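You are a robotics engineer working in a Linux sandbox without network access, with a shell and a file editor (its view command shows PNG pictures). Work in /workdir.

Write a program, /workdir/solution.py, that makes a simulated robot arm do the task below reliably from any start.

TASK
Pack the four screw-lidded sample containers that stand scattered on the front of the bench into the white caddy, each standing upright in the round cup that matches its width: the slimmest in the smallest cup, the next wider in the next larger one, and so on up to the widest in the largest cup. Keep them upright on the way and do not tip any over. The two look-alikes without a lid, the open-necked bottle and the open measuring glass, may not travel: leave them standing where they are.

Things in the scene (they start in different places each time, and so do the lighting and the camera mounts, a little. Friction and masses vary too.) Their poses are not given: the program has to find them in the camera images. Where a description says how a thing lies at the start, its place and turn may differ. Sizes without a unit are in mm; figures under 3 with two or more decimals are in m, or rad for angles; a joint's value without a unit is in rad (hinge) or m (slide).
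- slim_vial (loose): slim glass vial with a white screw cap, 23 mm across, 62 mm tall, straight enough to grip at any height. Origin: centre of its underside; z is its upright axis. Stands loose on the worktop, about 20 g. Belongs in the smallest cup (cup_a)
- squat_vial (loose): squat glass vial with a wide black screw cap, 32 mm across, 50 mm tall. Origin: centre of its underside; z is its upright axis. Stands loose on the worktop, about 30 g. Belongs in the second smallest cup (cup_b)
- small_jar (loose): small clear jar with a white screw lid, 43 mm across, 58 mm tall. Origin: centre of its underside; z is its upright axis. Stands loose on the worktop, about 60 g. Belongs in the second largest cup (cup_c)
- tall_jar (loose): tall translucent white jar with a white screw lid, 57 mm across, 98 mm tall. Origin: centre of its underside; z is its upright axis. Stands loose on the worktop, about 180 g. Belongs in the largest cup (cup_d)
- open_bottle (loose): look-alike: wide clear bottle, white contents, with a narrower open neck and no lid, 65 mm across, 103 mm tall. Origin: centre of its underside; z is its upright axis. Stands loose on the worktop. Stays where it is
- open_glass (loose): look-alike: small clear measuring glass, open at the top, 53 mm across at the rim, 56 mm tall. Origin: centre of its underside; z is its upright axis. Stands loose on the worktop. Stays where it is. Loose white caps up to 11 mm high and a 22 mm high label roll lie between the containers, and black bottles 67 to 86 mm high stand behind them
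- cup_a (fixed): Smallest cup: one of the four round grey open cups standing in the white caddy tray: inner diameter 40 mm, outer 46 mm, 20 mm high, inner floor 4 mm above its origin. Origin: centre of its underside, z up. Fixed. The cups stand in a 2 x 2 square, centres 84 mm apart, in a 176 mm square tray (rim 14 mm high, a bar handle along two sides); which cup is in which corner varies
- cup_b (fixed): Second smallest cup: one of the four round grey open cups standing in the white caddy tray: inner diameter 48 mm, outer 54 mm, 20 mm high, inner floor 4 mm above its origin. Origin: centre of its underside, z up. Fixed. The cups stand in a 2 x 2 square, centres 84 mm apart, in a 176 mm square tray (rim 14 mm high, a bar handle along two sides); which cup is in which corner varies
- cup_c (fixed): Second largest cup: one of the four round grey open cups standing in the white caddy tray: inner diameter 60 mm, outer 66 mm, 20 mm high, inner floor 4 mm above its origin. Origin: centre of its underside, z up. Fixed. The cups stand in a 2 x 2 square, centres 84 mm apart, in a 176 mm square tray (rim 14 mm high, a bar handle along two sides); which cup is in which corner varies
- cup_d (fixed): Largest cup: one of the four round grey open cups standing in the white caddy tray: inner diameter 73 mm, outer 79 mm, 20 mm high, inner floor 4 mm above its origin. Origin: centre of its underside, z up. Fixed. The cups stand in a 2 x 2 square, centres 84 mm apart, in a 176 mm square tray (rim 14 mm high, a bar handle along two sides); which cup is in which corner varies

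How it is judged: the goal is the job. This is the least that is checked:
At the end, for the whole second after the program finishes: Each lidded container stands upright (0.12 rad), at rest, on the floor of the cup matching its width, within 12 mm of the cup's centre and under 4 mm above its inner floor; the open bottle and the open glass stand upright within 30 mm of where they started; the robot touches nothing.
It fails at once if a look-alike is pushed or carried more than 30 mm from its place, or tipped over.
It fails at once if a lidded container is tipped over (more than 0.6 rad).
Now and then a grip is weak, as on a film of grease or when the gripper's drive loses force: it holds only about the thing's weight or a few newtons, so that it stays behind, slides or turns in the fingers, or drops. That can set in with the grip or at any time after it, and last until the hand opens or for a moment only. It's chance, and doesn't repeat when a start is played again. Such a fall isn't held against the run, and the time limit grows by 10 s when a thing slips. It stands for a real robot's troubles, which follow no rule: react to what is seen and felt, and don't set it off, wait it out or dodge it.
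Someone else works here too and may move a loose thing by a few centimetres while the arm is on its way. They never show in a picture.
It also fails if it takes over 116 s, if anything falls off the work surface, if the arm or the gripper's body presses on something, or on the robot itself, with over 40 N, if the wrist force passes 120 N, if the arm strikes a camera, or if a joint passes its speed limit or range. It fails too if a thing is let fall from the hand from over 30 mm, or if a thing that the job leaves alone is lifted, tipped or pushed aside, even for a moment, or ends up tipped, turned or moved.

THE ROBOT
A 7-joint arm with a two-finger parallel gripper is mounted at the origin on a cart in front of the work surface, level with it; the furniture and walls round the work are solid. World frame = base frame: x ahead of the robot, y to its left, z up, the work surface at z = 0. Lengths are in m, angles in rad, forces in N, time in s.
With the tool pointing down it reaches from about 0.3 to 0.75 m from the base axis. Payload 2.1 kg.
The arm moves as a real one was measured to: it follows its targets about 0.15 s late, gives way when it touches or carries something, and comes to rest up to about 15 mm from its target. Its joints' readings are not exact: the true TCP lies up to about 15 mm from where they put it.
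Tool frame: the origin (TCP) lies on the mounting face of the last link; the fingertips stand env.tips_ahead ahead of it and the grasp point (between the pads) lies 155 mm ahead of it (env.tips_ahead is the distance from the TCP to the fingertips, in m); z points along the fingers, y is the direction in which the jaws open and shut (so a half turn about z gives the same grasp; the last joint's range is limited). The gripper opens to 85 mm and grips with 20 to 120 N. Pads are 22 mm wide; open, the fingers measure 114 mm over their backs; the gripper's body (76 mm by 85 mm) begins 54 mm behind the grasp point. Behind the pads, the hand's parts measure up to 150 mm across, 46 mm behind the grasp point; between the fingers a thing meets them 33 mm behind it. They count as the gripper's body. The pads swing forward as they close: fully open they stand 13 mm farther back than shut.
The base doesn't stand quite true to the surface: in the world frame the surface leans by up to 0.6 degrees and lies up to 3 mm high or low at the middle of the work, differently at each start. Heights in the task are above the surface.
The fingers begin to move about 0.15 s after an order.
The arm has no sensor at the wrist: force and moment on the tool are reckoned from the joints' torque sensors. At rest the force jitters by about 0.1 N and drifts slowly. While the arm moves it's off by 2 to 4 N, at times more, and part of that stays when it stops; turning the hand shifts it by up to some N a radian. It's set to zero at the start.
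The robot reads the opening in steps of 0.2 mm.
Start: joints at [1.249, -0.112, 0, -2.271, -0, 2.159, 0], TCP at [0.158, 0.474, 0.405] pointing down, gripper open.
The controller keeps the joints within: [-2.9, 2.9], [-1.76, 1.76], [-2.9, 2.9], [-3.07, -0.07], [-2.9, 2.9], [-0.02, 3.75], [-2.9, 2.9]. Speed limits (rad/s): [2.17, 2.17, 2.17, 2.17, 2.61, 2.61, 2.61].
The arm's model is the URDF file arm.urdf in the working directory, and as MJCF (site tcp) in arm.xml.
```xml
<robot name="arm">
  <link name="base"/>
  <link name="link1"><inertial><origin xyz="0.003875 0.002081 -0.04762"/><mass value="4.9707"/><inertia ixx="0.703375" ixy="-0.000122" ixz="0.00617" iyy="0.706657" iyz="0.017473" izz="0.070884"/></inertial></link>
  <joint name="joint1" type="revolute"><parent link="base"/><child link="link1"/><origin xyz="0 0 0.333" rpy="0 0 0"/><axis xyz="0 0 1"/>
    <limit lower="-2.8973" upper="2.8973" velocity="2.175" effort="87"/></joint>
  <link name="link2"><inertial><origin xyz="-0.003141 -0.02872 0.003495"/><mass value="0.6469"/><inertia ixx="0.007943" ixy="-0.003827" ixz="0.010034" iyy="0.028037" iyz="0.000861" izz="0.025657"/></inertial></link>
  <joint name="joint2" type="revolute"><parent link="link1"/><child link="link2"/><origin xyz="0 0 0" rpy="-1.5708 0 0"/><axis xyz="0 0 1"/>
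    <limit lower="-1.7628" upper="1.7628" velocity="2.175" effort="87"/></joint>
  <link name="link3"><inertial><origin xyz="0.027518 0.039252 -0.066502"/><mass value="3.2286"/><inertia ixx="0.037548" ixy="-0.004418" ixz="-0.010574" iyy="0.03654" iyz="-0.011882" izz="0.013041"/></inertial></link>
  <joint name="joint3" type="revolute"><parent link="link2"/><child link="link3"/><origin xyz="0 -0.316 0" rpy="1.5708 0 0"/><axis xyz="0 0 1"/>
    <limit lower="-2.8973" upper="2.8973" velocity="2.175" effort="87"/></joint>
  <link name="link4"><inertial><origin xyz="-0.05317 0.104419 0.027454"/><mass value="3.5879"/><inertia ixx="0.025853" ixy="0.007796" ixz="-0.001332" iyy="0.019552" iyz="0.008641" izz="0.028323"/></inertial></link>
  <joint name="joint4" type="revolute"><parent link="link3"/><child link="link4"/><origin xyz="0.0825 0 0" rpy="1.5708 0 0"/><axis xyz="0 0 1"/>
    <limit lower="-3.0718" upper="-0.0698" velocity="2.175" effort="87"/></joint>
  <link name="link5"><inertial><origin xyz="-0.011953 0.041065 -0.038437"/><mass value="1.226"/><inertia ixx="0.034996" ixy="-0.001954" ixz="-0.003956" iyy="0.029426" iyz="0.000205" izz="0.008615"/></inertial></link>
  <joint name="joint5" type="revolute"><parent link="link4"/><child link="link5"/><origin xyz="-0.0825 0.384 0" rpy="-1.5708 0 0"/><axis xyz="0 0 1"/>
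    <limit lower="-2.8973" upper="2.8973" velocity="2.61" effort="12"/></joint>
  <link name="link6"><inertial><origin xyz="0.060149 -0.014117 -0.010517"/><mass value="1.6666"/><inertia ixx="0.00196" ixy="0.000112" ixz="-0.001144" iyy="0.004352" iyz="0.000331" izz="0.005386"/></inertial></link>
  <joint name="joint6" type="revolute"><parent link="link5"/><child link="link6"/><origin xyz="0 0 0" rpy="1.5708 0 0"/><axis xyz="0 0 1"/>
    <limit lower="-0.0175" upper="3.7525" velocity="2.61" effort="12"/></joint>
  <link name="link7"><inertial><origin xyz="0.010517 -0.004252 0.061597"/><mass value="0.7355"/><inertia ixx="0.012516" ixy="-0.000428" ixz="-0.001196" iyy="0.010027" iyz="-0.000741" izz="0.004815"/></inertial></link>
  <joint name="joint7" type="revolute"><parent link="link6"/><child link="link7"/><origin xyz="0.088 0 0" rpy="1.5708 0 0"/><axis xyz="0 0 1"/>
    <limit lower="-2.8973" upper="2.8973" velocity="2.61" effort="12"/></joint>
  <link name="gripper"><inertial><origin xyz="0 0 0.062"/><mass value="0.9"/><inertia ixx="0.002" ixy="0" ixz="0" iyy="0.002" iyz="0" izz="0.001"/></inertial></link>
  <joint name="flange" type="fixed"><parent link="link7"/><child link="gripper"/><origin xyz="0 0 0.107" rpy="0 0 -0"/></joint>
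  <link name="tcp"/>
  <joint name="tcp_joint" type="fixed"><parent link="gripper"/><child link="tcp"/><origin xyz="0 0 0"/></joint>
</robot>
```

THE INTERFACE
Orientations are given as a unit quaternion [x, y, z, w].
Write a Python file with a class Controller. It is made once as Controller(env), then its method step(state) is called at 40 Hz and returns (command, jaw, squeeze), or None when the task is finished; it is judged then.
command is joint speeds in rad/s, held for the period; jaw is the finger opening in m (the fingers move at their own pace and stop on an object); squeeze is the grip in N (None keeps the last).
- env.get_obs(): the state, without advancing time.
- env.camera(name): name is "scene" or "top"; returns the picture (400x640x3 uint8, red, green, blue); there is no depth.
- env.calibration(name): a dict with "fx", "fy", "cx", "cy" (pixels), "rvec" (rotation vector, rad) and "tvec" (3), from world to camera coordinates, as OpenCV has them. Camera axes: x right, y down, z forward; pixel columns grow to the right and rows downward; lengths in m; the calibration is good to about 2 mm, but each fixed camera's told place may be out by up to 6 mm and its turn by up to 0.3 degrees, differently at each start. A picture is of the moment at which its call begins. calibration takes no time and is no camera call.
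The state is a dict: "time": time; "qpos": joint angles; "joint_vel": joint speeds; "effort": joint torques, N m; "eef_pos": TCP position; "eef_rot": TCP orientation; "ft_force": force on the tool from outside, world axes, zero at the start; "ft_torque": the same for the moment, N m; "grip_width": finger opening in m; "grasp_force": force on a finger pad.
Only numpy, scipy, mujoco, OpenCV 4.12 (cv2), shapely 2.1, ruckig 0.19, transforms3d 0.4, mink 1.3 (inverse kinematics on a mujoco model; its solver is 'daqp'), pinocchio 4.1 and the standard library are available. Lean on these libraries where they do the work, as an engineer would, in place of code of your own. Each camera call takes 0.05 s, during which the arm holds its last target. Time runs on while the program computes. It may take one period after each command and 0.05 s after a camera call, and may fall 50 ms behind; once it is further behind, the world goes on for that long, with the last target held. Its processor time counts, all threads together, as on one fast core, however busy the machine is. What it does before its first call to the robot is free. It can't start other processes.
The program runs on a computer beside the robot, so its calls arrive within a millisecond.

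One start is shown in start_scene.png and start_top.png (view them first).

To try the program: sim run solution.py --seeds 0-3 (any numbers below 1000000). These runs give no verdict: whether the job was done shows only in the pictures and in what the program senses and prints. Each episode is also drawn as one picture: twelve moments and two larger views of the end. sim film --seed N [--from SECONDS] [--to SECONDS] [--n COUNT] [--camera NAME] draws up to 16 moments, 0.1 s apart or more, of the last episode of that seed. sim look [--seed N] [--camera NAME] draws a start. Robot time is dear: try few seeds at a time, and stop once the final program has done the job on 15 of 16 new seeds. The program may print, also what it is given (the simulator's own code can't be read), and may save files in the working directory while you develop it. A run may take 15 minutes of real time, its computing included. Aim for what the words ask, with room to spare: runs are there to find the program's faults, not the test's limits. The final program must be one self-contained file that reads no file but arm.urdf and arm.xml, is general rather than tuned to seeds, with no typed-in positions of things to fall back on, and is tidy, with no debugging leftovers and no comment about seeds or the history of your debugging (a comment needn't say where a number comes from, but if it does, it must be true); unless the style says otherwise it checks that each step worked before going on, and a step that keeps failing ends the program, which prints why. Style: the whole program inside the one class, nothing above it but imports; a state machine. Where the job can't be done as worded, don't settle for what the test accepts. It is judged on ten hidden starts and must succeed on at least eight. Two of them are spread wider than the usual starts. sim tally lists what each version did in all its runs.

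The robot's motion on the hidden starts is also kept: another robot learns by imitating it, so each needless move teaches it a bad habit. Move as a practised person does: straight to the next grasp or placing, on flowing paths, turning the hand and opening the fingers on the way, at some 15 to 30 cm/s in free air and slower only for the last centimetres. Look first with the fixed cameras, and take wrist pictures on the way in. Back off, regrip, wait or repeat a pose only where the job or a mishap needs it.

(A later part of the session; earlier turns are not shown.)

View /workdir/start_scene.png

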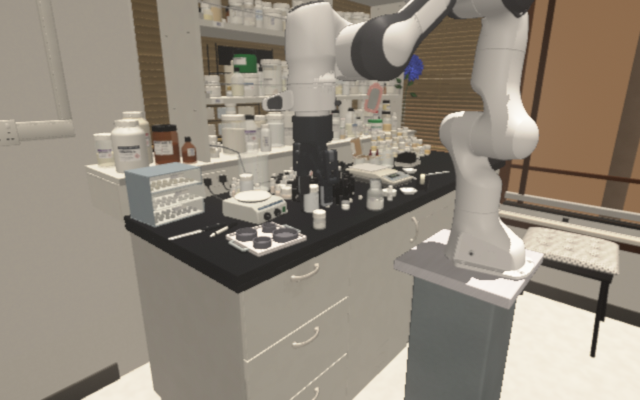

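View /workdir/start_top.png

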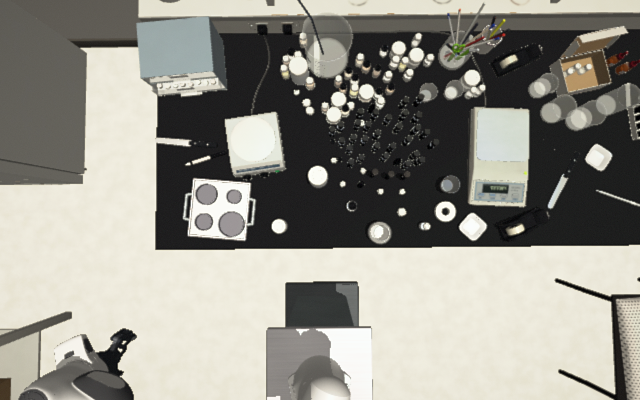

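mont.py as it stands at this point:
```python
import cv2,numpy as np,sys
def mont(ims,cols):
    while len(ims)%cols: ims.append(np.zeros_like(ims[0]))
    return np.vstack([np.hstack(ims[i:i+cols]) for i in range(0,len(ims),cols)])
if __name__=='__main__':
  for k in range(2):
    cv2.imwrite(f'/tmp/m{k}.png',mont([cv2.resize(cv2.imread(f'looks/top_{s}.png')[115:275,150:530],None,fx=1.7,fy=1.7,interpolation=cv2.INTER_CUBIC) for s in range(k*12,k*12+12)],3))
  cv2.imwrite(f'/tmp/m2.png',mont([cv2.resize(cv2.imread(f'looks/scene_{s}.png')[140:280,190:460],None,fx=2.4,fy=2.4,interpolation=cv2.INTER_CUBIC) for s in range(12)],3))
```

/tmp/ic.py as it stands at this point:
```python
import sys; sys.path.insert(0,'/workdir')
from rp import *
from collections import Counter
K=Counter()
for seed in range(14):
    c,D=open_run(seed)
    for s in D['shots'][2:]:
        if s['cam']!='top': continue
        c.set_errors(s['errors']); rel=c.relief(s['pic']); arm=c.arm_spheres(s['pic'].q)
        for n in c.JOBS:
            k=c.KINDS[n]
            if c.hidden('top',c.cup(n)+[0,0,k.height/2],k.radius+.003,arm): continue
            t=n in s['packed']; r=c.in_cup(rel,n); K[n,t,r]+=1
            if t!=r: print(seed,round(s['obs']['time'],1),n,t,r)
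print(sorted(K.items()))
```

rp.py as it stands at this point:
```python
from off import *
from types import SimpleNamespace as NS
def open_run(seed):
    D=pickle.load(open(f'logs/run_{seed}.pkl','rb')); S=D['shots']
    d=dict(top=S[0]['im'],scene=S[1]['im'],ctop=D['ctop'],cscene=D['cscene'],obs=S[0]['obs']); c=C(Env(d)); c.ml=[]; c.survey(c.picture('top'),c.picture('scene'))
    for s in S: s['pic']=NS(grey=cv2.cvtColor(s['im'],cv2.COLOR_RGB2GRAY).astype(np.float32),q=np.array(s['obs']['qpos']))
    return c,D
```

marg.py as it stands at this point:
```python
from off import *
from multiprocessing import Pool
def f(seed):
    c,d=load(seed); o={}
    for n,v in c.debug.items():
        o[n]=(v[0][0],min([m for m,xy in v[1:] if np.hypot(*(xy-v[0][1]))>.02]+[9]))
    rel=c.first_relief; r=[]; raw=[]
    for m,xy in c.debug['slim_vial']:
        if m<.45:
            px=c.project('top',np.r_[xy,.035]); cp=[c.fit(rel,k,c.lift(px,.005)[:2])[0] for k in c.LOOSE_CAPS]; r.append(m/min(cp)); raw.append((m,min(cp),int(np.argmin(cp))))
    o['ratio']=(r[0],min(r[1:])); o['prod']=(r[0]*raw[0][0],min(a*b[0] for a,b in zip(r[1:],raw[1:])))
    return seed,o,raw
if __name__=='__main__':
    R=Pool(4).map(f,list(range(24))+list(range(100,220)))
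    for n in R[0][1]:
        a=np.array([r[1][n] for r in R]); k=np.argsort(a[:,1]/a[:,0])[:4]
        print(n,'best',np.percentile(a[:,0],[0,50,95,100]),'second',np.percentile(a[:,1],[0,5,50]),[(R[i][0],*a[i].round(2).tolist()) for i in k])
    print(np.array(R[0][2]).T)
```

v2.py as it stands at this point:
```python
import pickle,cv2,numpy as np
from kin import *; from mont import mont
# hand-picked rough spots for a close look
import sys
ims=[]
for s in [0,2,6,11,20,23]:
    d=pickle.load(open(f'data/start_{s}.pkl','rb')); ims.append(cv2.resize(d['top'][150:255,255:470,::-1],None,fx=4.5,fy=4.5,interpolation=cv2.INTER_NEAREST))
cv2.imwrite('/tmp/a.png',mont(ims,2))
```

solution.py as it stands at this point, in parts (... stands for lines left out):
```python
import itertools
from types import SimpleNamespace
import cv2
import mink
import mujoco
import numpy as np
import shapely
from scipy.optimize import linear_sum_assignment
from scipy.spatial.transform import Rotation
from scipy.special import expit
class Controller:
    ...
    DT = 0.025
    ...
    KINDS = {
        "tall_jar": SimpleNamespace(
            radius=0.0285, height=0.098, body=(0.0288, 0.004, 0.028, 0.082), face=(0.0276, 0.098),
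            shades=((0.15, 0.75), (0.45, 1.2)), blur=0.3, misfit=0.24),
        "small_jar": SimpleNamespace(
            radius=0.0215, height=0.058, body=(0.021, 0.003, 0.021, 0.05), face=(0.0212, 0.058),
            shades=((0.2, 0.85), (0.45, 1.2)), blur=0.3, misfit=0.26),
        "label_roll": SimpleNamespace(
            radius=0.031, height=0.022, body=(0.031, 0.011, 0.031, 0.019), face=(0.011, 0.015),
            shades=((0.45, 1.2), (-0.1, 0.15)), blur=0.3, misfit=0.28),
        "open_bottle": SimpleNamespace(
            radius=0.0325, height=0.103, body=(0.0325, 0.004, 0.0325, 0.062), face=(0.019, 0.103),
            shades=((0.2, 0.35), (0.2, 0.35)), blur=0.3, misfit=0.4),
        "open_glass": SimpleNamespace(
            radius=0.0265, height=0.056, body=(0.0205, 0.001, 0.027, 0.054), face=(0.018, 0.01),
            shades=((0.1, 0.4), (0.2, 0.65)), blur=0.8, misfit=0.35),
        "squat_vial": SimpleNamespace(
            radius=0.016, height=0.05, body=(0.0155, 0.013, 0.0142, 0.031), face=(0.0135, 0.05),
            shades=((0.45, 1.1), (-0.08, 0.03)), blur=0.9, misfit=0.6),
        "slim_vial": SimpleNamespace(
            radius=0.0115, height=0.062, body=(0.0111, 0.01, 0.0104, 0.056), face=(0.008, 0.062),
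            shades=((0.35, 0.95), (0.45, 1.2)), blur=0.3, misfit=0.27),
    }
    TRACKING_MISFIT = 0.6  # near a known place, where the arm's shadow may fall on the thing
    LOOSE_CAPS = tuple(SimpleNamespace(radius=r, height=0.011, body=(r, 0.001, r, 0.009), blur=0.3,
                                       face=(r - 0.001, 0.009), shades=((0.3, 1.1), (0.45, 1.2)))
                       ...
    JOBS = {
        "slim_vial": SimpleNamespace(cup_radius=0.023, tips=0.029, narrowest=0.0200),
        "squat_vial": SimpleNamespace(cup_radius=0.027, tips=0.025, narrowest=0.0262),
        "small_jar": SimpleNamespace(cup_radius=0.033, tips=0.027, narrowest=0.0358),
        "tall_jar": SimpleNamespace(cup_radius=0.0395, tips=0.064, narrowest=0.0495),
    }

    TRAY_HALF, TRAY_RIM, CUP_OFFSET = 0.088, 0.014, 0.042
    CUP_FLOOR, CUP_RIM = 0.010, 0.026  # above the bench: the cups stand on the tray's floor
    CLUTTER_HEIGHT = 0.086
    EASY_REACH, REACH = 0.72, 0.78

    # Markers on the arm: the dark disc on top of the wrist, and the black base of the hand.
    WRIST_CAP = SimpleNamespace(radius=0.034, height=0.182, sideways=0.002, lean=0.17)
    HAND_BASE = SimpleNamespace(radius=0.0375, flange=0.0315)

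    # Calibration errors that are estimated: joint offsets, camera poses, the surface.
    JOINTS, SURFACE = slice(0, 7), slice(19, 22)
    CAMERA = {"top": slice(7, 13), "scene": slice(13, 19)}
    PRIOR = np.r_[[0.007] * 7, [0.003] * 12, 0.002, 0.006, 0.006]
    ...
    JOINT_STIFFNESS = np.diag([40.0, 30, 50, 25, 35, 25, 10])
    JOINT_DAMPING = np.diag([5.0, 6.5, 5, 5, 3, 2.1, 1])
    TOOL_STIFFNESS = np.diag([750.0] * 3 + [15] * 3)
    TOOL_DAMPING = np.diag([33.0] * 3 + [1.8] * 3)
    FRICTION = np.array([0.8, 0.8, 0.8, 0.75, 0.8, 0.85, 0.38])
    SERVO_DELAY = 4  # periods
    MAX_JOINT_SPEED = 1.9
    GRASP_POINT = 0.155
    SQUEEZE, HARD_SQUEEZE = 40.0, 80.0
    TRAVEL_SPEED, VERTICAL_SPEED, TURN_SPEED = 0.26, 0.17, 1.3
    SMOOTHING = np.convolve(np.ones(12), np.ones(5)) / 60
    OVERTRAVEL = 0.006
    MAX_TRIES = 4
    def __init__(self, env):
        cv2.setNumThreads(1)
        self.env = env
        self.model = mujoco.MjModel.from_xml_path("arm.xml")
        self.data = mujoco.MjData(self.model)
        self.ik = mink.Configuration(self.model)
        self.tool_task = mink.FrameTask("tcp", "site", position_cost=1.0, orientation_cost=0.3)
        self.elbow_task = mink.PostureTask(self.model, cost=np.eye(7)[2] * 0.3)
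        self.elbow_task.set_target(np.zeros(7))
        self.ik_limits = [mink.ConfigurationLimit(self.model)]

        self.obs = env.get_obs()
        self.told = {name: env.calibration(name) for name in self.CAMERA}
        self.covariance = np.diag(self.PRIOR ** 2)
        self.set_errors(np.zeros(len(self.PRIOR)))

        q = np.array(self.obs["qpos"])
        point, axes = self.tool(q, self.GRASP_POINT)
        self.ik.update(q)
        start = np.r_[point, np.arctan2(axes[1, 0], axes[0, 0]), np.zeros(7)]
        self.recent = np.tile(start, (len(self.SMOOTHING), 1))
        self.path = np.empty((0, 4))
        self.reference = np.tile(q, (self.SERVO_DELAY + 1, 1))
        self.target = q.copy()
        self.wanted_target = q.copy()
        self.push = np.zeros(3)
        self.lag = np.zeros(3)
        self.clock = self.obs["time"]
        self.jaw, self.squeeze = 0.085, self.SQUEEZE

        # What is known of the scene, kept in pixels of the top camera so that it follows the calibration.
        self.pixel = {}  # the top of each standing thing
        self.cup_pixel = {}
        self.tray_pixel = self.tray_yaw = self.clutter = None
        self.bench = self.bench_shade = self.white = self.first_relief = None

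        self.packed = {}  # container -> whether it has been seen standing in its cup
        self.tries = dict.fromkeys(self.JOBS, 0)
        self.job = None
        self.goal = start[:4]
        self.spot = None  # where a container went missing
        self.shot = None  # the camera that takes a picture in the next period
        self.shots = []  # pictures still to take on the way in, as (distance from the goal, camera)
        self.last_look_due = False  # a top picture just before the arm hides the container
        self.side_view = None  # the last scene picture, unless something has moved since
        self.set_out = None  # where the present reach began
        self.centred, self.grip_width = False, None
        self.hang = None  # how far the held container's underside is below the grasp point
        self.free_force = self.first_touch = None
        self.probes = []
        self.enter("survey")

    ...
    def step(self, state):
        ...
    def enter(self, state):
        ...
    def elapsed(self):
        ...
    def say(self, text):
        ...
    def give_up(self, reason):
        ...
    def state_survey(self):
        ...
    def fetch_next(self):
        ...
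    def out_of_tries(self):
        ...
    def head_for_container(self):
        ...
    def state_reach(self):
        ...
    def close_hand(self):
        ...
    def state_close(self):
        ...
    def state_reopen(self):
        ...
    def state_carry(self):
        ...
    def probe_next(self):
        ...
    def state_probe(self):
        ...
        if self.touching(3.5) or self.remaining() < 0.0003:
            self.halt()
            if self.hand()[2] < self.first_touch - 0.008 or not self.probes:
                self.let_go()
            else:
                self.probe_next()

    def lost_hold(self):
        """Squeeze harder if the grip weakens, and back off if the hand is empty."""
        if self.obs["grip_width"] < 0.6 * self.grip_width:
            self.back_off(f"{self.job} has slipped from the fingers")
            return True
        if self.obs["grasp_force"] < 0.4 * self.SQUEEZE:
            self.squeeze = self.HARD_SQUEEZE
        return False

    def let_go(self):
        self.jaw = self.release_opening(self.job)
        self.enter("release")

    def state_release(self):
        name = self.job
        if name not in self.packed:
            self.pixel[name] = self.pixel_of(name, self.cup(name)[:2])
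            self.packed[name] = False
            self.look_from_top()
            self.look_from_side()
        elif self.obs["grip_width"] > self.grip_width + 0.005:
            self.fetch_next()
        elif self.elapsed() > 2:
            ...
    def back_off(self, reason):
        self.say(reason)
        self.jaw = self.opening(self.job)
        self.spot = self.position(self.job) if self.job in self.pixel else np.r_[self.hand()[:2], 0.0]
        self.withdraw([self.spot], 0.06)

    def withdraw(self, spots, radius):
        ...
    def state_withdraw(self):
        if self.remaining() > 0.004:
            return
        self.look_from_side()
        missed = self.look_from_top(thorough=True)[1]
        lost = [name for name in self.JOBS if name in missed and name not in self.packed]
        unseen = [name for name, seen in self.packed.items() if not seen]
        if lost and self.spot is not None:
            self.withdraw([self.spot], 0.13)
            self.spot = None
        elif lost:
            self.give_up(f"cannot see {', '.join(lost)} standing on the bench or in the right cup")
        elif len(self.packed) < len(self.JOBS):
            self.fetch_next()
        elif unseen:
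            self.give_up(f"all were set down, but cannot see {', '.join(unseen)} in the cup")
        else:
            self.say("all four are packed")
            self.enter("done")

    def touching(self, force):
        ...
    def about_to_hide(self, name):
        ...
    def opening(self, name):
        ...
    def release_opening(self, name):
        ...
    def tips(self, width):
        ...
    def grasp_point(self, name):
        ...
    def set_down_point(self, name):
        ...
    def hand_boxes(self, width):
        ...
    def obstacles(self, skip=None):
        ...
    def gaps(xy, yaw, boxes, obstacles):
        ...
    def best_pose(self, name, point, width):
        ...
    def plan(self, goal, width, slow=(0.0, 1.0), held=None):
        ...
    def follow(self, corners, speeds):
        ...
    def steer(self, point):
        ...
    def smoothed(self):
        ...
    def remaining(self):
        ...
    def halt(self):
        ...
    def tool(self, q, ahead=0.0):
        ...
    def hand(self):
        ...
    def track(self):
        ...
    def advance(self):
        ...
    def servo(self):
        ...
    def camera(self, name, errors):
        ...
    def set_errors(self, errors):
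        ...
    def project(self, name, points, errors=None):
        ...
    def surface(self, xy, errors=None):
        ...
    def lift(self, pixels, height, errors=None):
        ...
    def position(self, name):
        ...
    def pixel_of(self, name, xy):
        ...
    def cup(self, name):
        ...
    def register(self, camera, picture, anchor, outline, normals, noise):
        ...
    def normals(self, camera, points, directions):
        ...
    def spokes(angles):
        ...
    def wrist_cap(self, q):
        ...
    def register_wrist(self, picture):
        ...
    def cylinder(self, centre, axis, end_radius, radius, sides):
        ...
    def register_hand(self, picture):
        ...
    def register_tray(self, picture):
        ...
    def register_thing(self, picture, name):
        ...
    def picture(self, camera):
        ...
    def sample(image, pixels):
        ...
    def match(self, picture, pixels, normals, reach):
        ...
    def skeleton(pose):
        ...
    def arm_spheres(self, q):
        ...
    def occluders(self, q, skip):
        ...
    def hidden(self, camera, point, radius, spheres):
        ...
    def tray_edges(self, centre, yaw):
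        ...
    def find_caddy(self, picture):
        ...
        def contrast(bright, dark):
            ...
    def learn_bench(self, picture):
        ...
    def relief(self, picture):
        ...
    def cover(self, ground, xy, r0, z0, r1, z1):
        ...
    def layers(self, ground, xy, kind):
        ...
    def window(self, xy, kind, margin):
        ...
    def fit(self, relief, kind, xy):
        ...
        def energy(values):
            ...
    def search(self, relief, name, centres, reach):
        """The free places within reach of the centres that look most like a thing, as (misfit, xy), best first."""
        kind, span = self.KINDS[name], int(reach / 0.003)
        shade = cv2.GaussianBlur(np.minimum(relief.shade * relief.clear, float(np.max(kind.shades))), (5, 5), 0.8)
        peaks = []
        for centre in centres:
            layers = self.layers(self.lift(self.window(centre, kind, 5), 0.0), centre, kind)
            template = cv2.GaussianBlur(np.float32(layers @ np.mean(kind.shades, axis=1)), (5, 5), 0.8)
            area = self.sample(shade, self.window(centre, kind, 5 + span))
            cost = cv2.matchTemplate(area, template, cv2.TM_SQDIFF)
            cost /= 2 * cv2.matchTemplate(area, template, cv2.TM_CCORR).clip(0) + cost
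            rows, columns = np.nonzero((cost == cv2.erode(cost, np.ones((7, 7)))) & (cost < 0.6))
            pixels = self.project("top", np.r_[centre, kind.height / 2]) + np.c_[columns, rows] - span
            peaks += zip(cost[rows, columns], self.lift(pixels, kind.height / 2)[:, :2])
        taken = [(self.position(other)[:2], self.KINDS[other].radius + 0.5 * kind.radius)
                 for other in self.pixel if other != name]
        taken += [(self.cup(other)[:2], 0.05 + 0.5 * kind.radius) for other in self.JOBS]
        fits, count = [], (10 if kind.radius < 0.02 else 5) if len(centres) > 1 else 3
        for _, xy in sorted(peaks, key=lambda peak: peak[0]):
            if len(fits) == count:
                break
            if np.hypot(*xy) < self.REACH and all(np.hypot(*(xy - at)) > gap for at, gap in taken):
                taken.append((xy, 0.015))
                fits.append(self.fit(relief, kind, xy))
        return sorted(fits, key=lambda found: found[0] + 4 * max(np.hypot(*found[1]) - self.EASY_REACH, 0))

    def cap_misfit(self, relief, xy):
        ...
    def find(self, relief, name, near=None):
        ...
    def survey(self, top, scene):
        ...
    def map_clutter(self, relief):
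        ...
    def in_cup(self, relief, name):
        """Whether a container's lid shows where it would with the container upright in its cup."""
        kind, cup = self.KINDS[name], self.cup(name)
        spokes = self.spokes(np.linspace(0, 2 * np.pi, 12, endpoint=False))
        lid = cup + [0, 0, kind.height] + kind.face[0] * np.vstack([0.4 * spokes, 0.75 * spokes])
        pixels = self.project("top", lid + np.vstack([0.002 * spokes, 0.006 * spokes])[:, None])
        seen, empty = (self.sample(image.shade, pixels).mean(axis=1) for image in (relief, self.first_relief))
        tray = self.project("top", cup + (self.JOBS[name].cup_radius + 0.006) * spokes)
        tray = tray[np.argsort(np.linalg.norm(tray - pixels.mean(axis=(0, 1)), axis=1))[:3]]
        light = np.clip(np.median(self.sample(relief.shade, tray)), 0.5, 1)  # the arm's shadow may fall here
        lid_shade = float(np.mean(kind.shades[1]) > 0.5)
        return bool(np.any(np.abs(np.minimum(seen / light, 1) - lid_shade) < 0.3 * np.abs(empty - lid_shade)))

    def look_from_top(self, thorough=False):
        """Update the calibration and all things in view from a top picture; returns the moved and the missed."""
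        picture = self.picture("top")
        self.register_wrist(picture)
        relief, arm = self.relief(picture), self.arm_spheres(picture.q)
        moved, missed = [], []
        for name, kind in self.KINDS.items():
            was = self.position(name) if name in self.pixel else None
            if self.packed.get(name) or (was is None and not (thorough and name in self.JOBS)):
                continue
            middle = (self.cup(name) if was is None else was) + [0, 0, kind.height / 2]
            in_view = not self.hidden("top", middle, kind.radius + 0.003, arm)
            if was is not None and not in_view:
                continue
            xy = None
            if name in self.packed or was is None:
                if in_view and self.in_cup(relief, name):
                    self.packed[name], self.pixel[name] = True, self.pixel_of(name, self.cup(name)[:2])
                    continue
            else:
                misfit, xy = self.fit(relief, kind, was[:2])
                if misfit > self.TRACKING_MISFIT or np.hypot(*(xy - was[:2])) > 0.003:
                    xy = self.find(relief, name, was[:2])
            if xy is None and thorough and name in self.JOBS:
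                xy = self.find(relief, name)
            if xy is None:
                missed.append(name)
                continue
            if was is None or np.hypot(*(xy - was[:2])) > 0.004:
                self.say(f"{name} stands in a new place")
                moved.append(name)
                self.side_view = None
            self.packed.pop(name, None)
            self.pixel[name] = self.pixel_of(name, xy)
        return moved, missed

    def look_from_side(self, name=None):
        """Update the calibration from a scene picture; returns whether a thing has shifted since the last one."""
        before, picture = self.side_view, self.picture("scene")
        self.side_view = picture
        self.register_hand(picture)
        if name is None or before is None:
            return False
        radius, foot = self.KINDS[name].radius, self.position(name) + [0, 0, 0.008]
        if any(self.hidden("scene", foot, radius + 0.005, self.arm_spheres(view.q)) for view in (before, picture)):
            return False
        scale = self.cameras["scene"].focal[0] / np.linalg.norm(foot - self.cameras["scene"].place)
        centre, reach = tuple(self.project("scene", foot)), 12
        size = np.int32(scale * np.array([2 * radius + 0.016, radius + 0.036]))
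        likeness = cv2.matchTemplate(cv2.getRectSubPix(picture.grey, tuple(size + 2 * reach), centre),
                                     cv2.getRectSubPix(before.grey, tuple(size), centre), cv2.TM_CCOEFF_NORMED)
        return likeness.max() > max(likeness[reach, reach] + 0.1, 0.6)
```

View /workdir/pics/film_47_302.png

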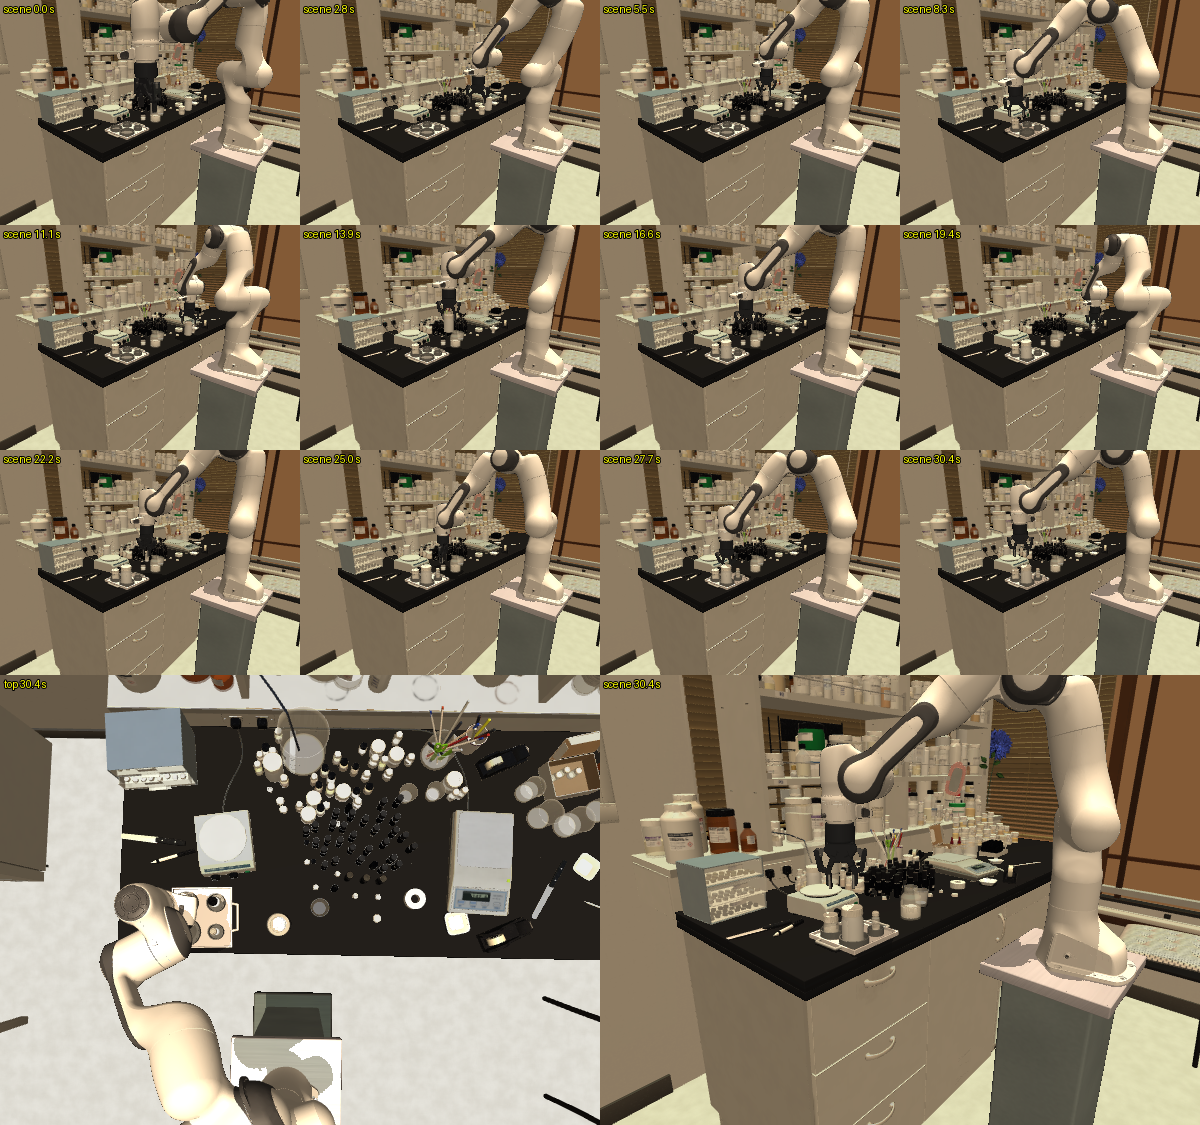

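```bash
cd /workdir && cat > ends.py <<'E'
import sys,glob,os,cv2,numpy as np
from mont import mont
ims=[]
for seed in sys.argv[1:]:
    f=max(glob.glob(f'pics/film_*_{seed}.png'),key=os.path.getmtime); im=cv2.imread(f)
    a=cv2.resize(im[850:975,120:320],None,fx=3,fy=3,interpolation=cv2.INTER_CUBIC); b=cv2.resize(im[865:990,770:970],None,fx=3,fy=3,interpolation=cv2.INTER_CUBIC)
    cv2.putText(a,seed,(5,25),0,.9,(0,255,0),2); ims+= [a,b]
cv2.imwrite('/tmp/a.png',mont(ims,2 if len(ims)<9 else 4))
E
python ends.py 300 301 302 303
```

View /tmp/a.png

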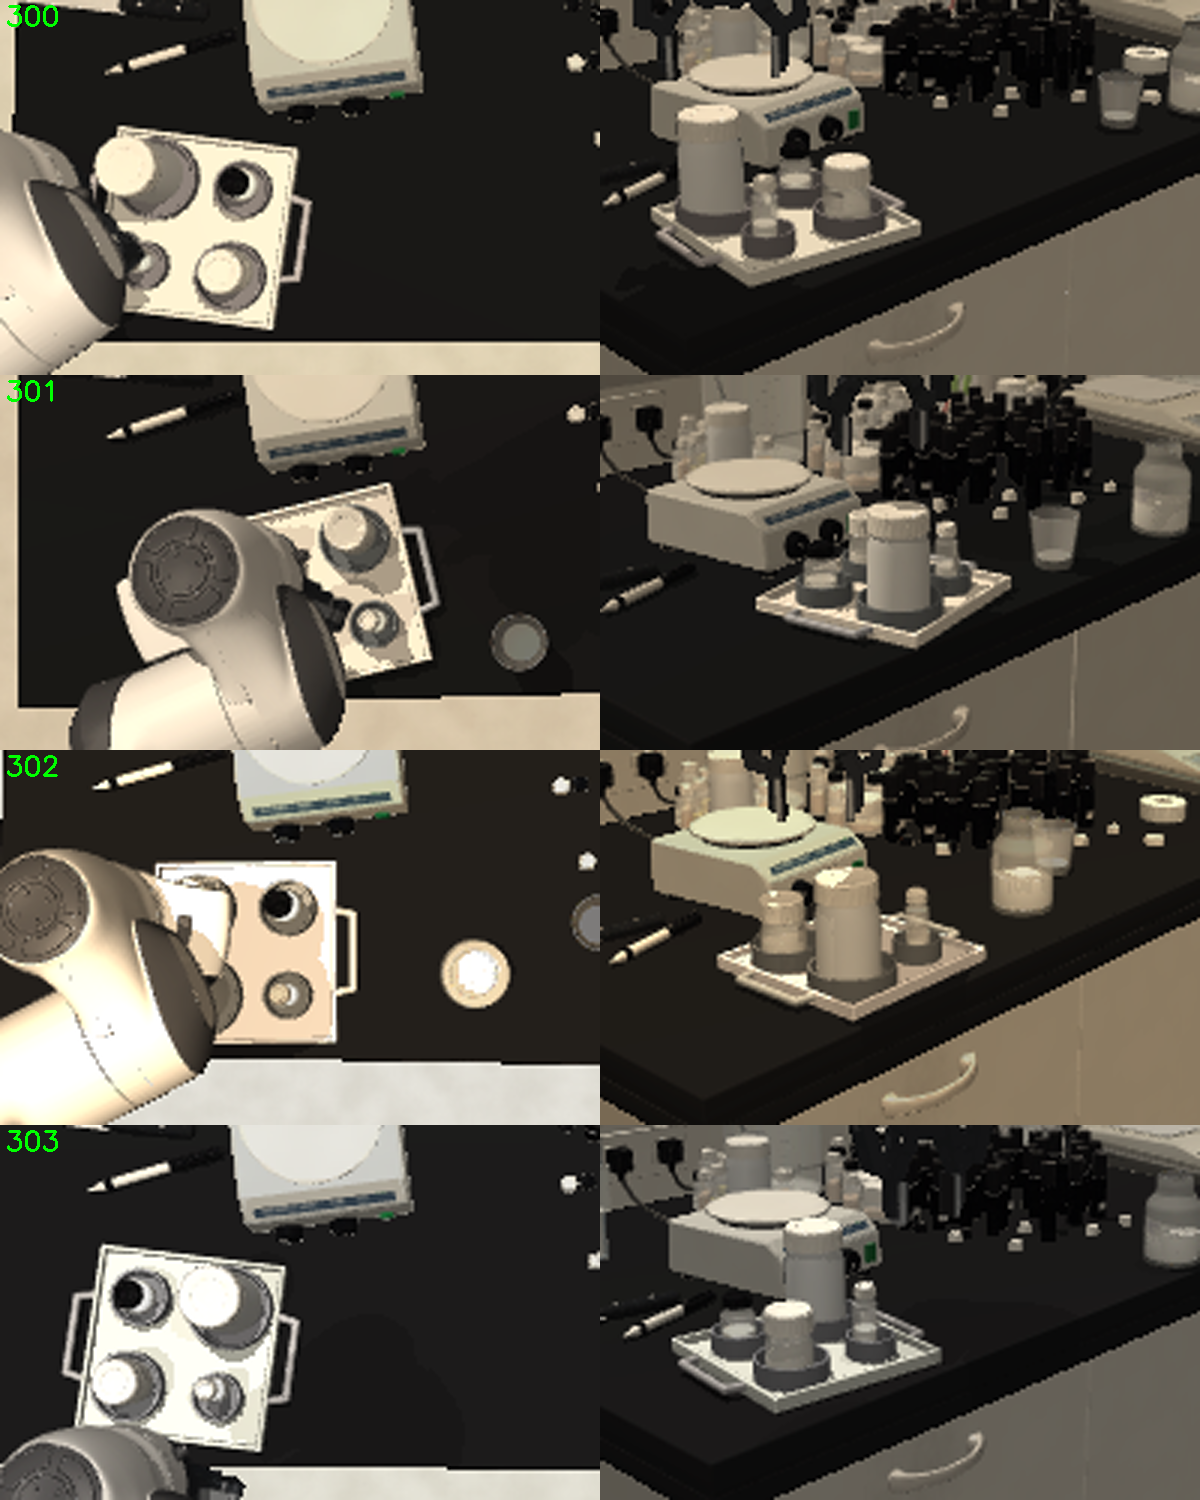

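```bash
cd /workdir && export OMP_NUM_THREADS=1 && sim look --seed 302 --camera top; python - <<'E'
import cv2,glob,os,numpy as np
np.set_printoptions(linewidth=200)
g=cv2.imread('pics/film_47_302.png',0); print(g[928:935,202:228])
f=max(glob.glob('pics/*302*'),key=os.path.getmtime); a=cv2.imread(f,0); print(f,a.shape)
a=cv2.resize(a,(600,375),interpolation=cv2.INTER_AREA); y=931-675-37
print(a[y-3:y+4,202:228])
E
sed -i 's/< 0.3 \* np.abs(empty - lid_shade)/< 0.5 * np.abs(empty - lid_shade)/' solution.py; python /tmp/ic.py
```

```text
picture: /workdir/pics/look_292.png
[[222 222 222 222 223 223 142  59  87 124 193 197 157 162 210 149 117 113 115 108  82 135 224 224 224 224]
 [222 222 222 223 223 192 115  48 155 188 182 190 210 165 161 230 177 123 115 114 114  45 224 224 224 224]
 [222 222 222 223 223 190  90  60 199 198 212 211 191 195 101 243 215 137 111 114 123  37 135 224 224 224]
 [222 222 223 223 223 163  62  94 198 210 211 211 205 209 106 241 211 158 109 114 108  60 179 224 224 225]
 [222 222 223 223 223 162  83  83 215 195 211 212 176 181 122 244 216 140 110 114 116  36 179 224 224 225]
 [222 223 223 223 223 162  87  56 134 208 200 142 194 148 171 229 180 124 114 114 131  36 179 224 225 225]
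 [222 223 223 223 223 223 118  45 117 122 157 147 116 173 232 182 128 113 114 110 102  91 224 224 225 225]]
pics/film_47_302.png (1125, 1200)
[[108 148 155 130 124 124 124 124 124 124 125 125 125 124 124 125 125 125 124 124 124 124 124 125 125 132]
 [107 131 124 124 124 124 124 124 124 124 124 125 124 124 125 125 125 125 124 124 124 124 124 128 140 129]
 [108 127 123 125 124 124 124 124 125 124 124 124 124 124 125 125 124 124 124 124 124 124 131 139 125 125]
 [106 123 126 124 124 124 125 125 125 125 124 124 124 125 125 125 124 124 124 124 141 133 120 125 125 125]
 [106 112 127 124 124 125 125 125 125 125 124 125 125 125 125 125 125 124 135 133 130 125 125 125 125 125]
 [106 108 128 124 124 124 125 125 125 125 125 125 125 125 125 125 132 147 132 124 140 147 125 125 125 125]
 [107 109 126 124 124 124 125 125 125 125 124 124 125 125 125 142 126 124 124 124 124 138 125 125 125 124]]
3 1.4 tall_jar False True
3 2.5 tall_jar False True
3 11.1 tall_jar False True
3 13.2 tall_jar False True
3 16.4 tall_jar False True
7 1.6 tall_jar False True
7 2.9 tall_jar False True
[(('slim_vial', False, False), 85), (('slim_vial', True, True), 38), (('small_jar', False, False), 68), (('small_jar', True, True), 55), (('squat_vial', False, False), 77), (('squat_vial', True, True), 44), (('tall_jar', False, False), 47), (('tall_jar', False, True), 7), (('tall_jar', True, True), 64)]
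```

```bash
cd /workdir && export OMP_NUM_THREADS=1 && python - <<'E'
import cv2,glob,os,numpy as np
np.set_printoptions(linewidth=200)
a=cv2.imread('pics/look_292.png',0); print(a.shape)
a=cv2.resize(a,(600,375),interpolation=cv2.INTER_AREA)
g=cv2.imread('pics/film_47_302.png',0)
cv2.imwrite('/tmp/a.png',np.hstack([cv2.resize(a[150:290,160:270],None,fx=4,fy=4),cv2.resize(g[850:990,160:270],None,fx=4,fy=4)]))
for y in (212,213,214,215,216): print(y,a[y,196:232])
E
cat > /tmp/ic2.py <<'E'
import sys; sys.path.insert(0,'/workdir')
from rp import *
R=[]
for seed in list(range(14))+[902,912]:
    c,D=open_run(seed)
    for s in D['shots'][2:]:
        if s['cam']!='top': continue
        c.set_errors(s['errors']); relief=c.relief(s['pic']); arm=c.arm_spheres(s['pic'].q)
        for name in c.JOBS:
            kind=c.KINDS[name]; cup=c.cup(name); self=c
            if c.hidden('top',cup+[0,0,kind.height/2],kind.radius+.003,arm): continue
            spokes = self.spokes(np.linspace(0, 2 * np.pi, 12, endpoint=False))
            lid = cup + [0, 0, kind.height] + kind.face[0] * np.vstack([0.4 * spokes, 0.75 * spokes])
            pixels = self.project("top", lid + np.vstack([0.002 * spokes, 0.006 * spokes])[:, None])
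            seen, empty = (self.sample(image.shade, pixels).mean(axis=1) for image in (relief, self.first_relief))
            tray = self.project("top", cup + (self.JOBS[name].cup_radius + 0.006) * spokes)
            tray = tray[np.argsort(np.linalg.norm(tray - pixels.mean(axis=(0, 1)), axis=1))[:3]]
            light = np.clip(np.median(self.sample(relief.shade, tray)), 0.5, 1)
            ls = float(np.mean(kind.shades[1]) > 0.5)
            a=np.abs(np.minimum(seen / light, 1) - ls); b=np.abs(empty - ls); k=np.argmax(b)
            R.append((name,name in s['packed'],(0.5*b-a).max(),a[k]/b[k],b[k],seed))
for n in c.JOBS:
    for t in (False,True):
        a=np.array([r[2:5] for r in R if r[0]==n and r[1]==t]); print(n,t,*[np.percentile(a[:,i],[0,5,50,95,100]) for i in range(3)])
E
python /tmp/ic2.py
```

```text
(400, 640)
212 [113 103 191 205 205 205 205 205 206 205 205 206 206 205 206 206 206 206 207 206 206 199 148 182 241 250 249 249 250 247 208 127 162 205 212 212]
213 [146  97 161 202 206 205 205 205 205 205 206 206 206 207 206 207 206 206 206 207 202 178 138 200 250 250 249 249 250 249 230 169 135 178 206 212]
214 [180 106 119 190 206 206 205 205 205 206 207 206 206 206 206 206 205 206 206 205 194 149 139 214 250 249 249 249 249 250 248 225 173 158 181 189]
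215 [195 143 100 159 201 206 205 205 205 206 206 206 206 206 205 206 206 206 207 204 180 142 182 240 250 249 249 249 249 249 250 247 232 211 187 177]
216 [223 198 125 123 179 203 207 206 206 205 207 205 206 206 206 206 206 206 204 190 159 167 226 250 249 249 249 249 249 249 249 250 249 248 239 231]
slim_vial False [-0.31 -0.29 -0.19 -0.06 -0.05] [0.92 0.96 0.99 1.02 1.07] [0.28 0.39 0.54 0.78 0.78]
slim_vial True [0.03 0.05 0.27 0.34 0.35] [0.   0.   0.21 0.88 1.01] [0.28 0.28 0.54 0.78 0.78]
squat_vial False [-0.5  -0.36 -0.27 -0.15 -0.08] [0.59 0.97 1.   1.04 1.44] [0.45 0.45 0.61 0.89 0.89]
squat_vial True [0.18 0.24 0.28 0.38 0.43] [0.   0.01 0.25 0.42 0.54] [0.45 0.54 0.64 0.8  0.89]
small_jar False [-0.26 -0.23 -0.15 -0.03 -0.03] [0.76 0.78 0.96 1.04 1.07] [0.28 0.3  0.48 0.54 0.61]
small_jar True [0.1  0.11 0.22 0.29 0.29] [0.   0.   0.02 0.33 0.38] [0.28 0.28 0.45 0.61 0.61]
tall_jar False [-0.21 -0.21 -0.18  0.02  0.03] [0.59 0.62 1.   1.03 1.3 ] [0.27 0.31 0.43 0.62 0.62]
tall_jar True [0.01 0.14 0.21 0.3  0.3 ] [0.   0.   0.07 0.17 0.62] [0.27 0.27 0.43 0.62 0.62]
```

```bash
cd /workdir && export OMP_NUM_THREADS=1 && python - <<'E'
s=open('solution.py').read()
a=s.index("        return bool(np.any(np.abs(np.minimum(seen / light"); b=s.index("    def look_from_top")
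s=s[:a]+'''        now, before = np.abs(np.minimum(seen / light, 1) - lid_shade), np.abs(empty - lid_shade)
        return bool(np.any((before > 0.15) & (now < 0.5 * before)))

'''+s[b:]
open('solution.py','w').write(s)
E
python /tmp/ic.py; sim run solution.py --seeds 304-307; python ends.py 304 305 306 307
```

View /tmp/a.png

```text
3 1.4 tall_jar False True
3 2.5 tall_jar False True
3 11.1 tall_jar False True
3 13.2 tall_jar False True
3 16.4 tall_jar False True
7 1.6 tall_jar False True
7 2.9 tall_jar False True
[(('slim_vial', False, False), 85), (('slim_vial', True, True), 38), (('small_jar', False, False), 68), (('small_jar', True, True), 55), (('squat_vial', False, False), 77), (('squat_vial', True, True), 44), (('tall_jar', False, False), 47), (('tall_jar', False, True), 7), (('tall_jar', True, True), 64)]
seed 304: ran (35.49 s, 0.29 s of it while the program computed)
  peaks (forces smoothed over 0.04 s; joint_speed as a share of its limit): {'wrist_N': 9.92, 'joint_speed': 0.41}
  printed:
      0.0 s  fetching tall_jar
      4.6 s  tall_jar has slipped from the fingers
      5.1 s  tall_jar stands in a new place
      5.1 s  fetching tall_jar
     10.1 s  fetching squat_vial
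     16.5 s  fetching slim_vial
     24.8 s  fetching small_jar
     34.1 s  all four are packed
seed 305: ran (32.2 s, 0.3 s of it while the program computed)
  peaks (forces smoothed over 0.04 s; joint_speed as a share of its limit): {'wrist_N': 10.0, 'joint_speed': 0.43}; upsets: ['slim_vial was moved 32 mm at 5.4 s']
  printed:
      0.0 s  fetching tall_jar
      7.9 s  slim_vial stands in a new place
      8.1 s  fetching small_jar
     15.2 s  fetching slim_vial
     21.4 s  fetching squat_vial
     30.8 s  all four are packed
seed 306: ran (29.71 s, 0.31 s of it while the program computed)
  peaks (forces smoothed over 0.04 s; joint_speed as a share of its limit): {'wrist_N': 10.97, 'joint_speed': 0.35}; upsets: ['slim_vial was moved 31 mm at 2.8 s']
  printed:
      0.0 s  fetching tall_jar
      3.3 s  slim_vial stands in a new place
      5.8 s  fetching slim_vial
     12.3 s  fetching small_jar
     20.1 s  fetching squat_vial
     28.3 s  all four are packed
seed 307: ran (34.29 s, 0.34 s of it while the program computed)
  peaks (forces smoothed over 0.04 s; joint_speed as a share of its limit): {'wrist_N': 10.09, 'joint_speed': 0.47}
  printed:
      0.0 s  fetching squat_vial
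      7.4 s  fetching slim_vial
     14.8 s  fetching tall_jar
     23.2 s  fetching small_jar
     26.7 s  small_jar has slipped from the fingers
     27.3 s  small_jar stands in a new place
     27.3 s  fetching small_jar
     32.9 s  all four are packed
seed 304 drawn, picture: /workdir/pics/film_51_304.png
seed 305 drawn, picture: /workdir/pics/film_51_305.png
seed 306 drawn, picture: /workdir/pics/film_51_306.png
seed 307 drawn, picture: /workdir/pics/film_51_307.png
4 run
```

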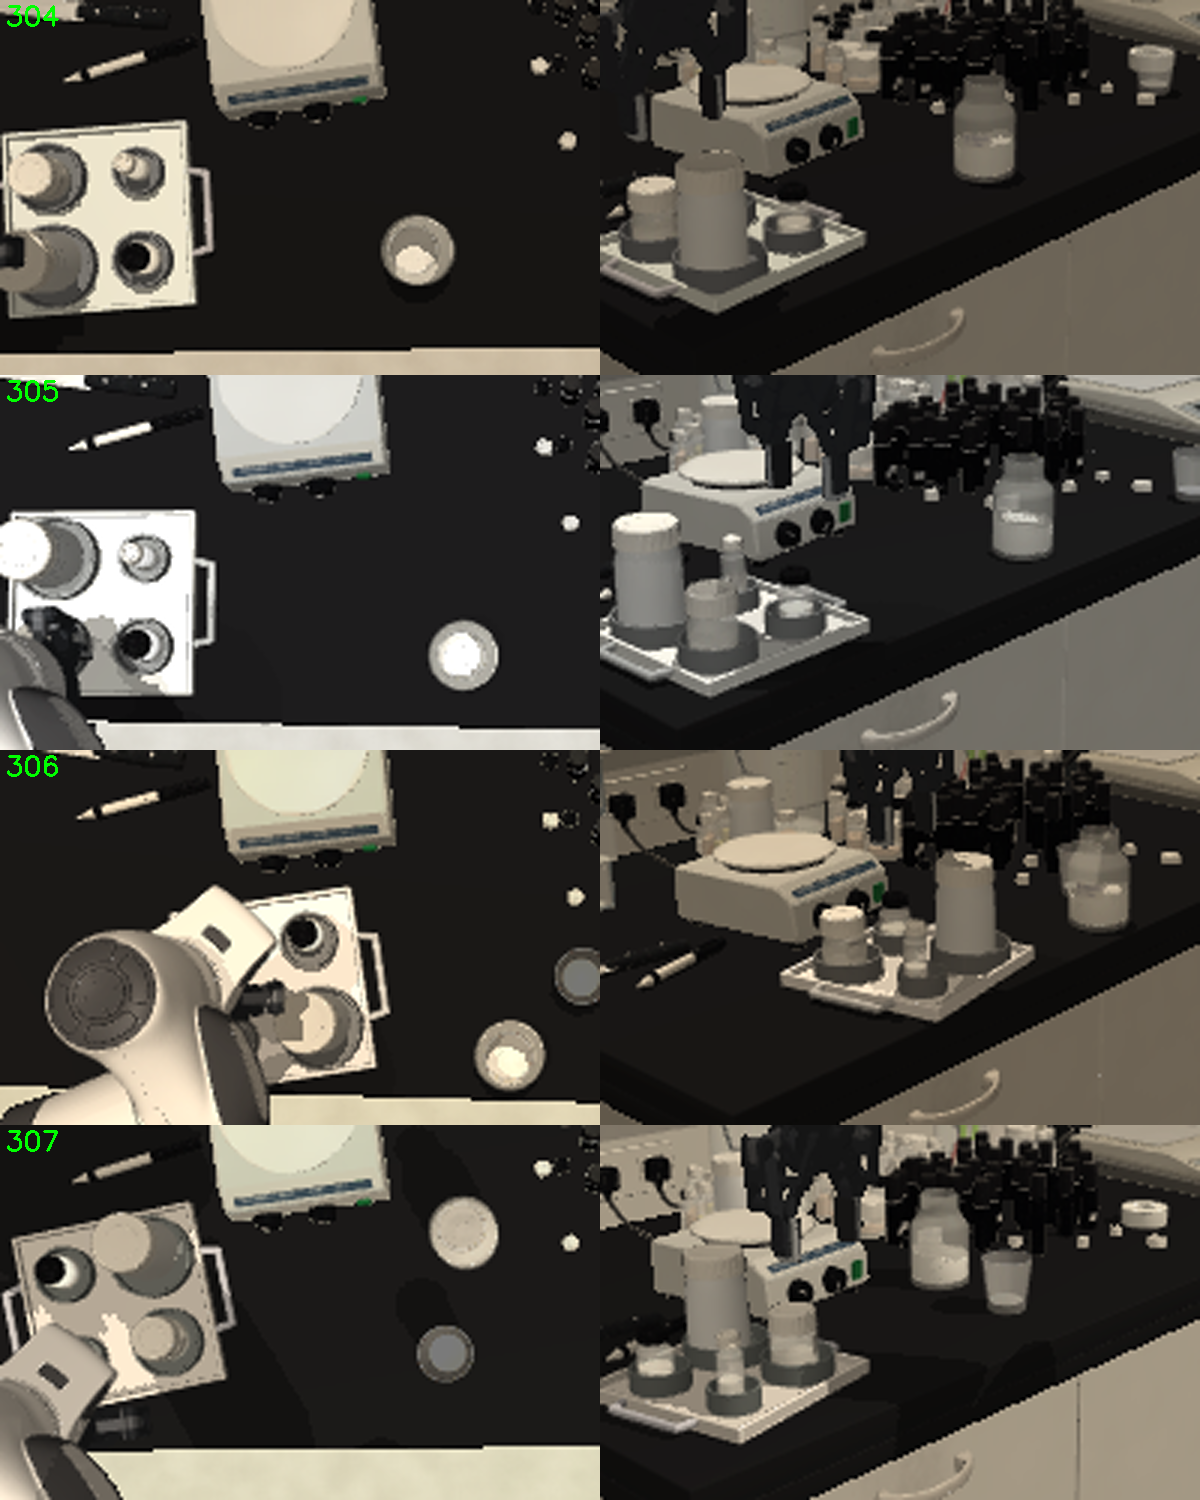

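```bash
cd /workdir && export OMP_NUM_THREADS=1 && cp solution.py v3_solution.py && python - <<'E'
s=open('solution.py').read()
def R(a,b):
    global s
    assert s.count(a)==1,a
    s=s.replace(a,b)
def B(a,b,new):
    global s
    i=s.index(a); j=s.index(b,i); s=s[:i]+new+s[j:]
B('        tray = self.project("top", cup + (self.JOBS','        lid_shade =','''        tray = self.project("top", cup + (self.JOBS[name].cup_radius + 0.006) * spokes)
        off_tray = self.sample(self.first_relief.shade, tray) < 0.8
        tray = tray[np.lexsort([np.linalg.norm(tray - pixels.mean(axis=(0, 1)), axis=1), off_tray])[:3]]
        light = np.clip(np.median(self.sample(relief.shade, tray)), 0.5, 1)  # the arm's shadow may fall here
''')
B('    def look_from_top','    def look_from_side','''    def look_from_top(self):
        """Update the calibration and all things in view from a top picture; returns the moved and the missed."""
        picture = self.picture("top")
        self.register_wrist(picture)
        relief, arm = self.relief(picture), self.arm_spheres(picture.q)
        moved, missed = [], []
        for name in self.pixel:
            kind, was = self.KINDS[name], self.position(name)
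            if self.packed.get(name) or self.hidden("top", was + [0, 0, kind.height / 2], kind.radius + 0.003, arm):
                continue
            if name in self.packed:
                self.packed[name] = self.in_cup(relief, name)
                continue
            misfit, xy = self.fit(relief, kind, was[:2])
            if misfit > self.TRACKING_MISFIT or np.hypot(*(xy - was[:2])) > 0.003:
                xy = self.find(relief, name, was[:2])
            if xy is None and self.wide_search and name == self.job:
                xy = self.find(relief, name)
            if xy is None:
                missed.append(name)
                continue
            if np.hypot(*(xy - was[:2])) > 0.004:
                self.say(f"{name} stands in a new place")
                moved.append(name)
                self.side_view = None
            self.pixel[name] = self.pixel_of(name, xy)
        return moved, missed

''')
B('    def lost_hold','    def let_go','''    def lost_hold(self):
        """Squeeze harder if the grip weakens; an empty hand has left the container somewhere below it."""
        name, below = self.job, self.hand()[:2]
        if self.obs["grasp_force"] < 0.4 * self.SQUEEZE:
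            self.squeeze = self.HARD_SQUEEZE
        if self.obs["grip_width"] > 0.6 * self.grip_width:
            return False
        if np.hypot(*(below - self.cup(name)[:2])) < 0.015:
            self.say(f"{name} has slipped from the fingers over its cup")
            self.halt()
            self.let_go()
        else:
            self.pixel[name] = self.pixel_of(name, below)
            self.side_view = None
            self.back_off(f"{name} has slipped from the fingers")
        return True

''')
R('''        self.spot = self.position(self.job) if self.job in self.pixel else np.r_[self.hand()[:2], 0.0]
        self.withdraw([self.spot], 0.06)
''','''        self.withdraw([self.position(self.job)], 0.06)
''')
B('        missed = self.look_from_top(thorough','        elif len(self.packed) <','''        lost = self.job in self.look_from_top()[1]
        unseen = [name for name, seen in self.packed.items() if not seen]
        self.wide_search = lost and not self.wide_search
        if self.wide_search:
            self.withdraw([self.position(self.job)], 0.13)
        elif lost:
            self.give_up(f"cannot see {self.job} standing on the bench")
''')
R('''        self.spot = None  # where a container went missing
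''','''        self.wide_search = False  # the container was not near its last place: search the whole bench
''')
R('''                fits.append(self.fit(relief, kind, xy))
        return sorted(fits, key=lambda found: found[0] + 4 * max(np.hypot(*found[1]) - self.EASY_REACH, 0))
''','''                misfit, xy = self.fit(relief, kind, xy)
                fits.append((misfit * (1 + 6 * max(np.hypot(*xy) - self.EASY_REACH, 0)), xy))
        return sorted(fits, key=lambda found: found[0])
''')
R("    EASY_REACH, REACH = 0.72, 0.78\n","    EASY_REACH, REACH = 0.72, 0.78  # between the two, a thing must fit its drawing better\n")
open('solution.py','w').write(s)
E
python /tmp/ic.py; python marg.py | head -9
```

```text
[(('slim_vial', False, False), 85), (('slim_vial', True, True), 38), (('small_jar', False, False), 68), (('small_jar', True, True), 55), (('squat_vial', False, False), 77), (('squat_vial', True, True), 44), (('tall_jar', False, False), 54), (('tall_jar', True, True), 64)]
tall_jar best [0.04 0.05 0.08 0.12] second [0.15 0.19 0.24] [(151, 0.12, 0.21), (154, 0.09, 0.2), (106, 0.11, 0.25), (199, 0.1, 0.24)]
small_jar best [0.04 0.06 0.09 0.15] second [0.23 0.25 0.29] [(184, 0.15, 0.29), (151, 0.11, 0.25), (122, 0.1, 0.24), (20, 0.11, 0.27)]
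label_roll best [0.06 0.09 0.12 0.14] second [0.32 0.34 0.4 ] [(171, 0.14, 0.32), (193, 0.12, 0.36), (160, 0.12, 0.37), (214, 0.13, 0.41)]
open_bottle best [0.06 0.1  0.14 0.16] second [0.26 0.29 0.34] [(106, 0.15, 0.3), (156, 0.15, 0.31), (123, 0.16, 0.33), (2, 0.14, 0.3)]
open_glass best [0.05 0.09 0.13 0.2 ] second [0.41 0.44 0.55] [(151, 0.2, 0.48), (20, 0.16, 0.45), (154, 0.17, 0.53), (132, 0.12, 0.42)]
squat_vial best [0.04 0.12 0.32 0.48] second [0.49 0.6  0.64] [(140, 0.48, 0.63), (207, 0.46, 0.64), (106, 0.38, 0.62), (146, 0.3, 0.49)]
slim_vial best [0.06 0.12 0.16 0.18] second [0.19 0.21 0.25] [(143, 0.18, 0.23), (216, 0.16, 0.22), (111, 0.15, 0.22), (151, 0.17, 0.25)]
ratio best [0.24 0.61 1.1  1.31] second [0.86 0.96 1.17] [(205, 1.16, 0.94), (111, 1.16, 0.96), (207, 1.29, 1.07), (121, 1.31, 1.14)]
prod best [0.02 0.07 0.12 0.18] second [0.29 0.34 0.48] [(151, 0.16, 0.3), (111, 0.18, 0.35), (207, 0.15, 0.41), (121, 0.15, 0.44)]
```

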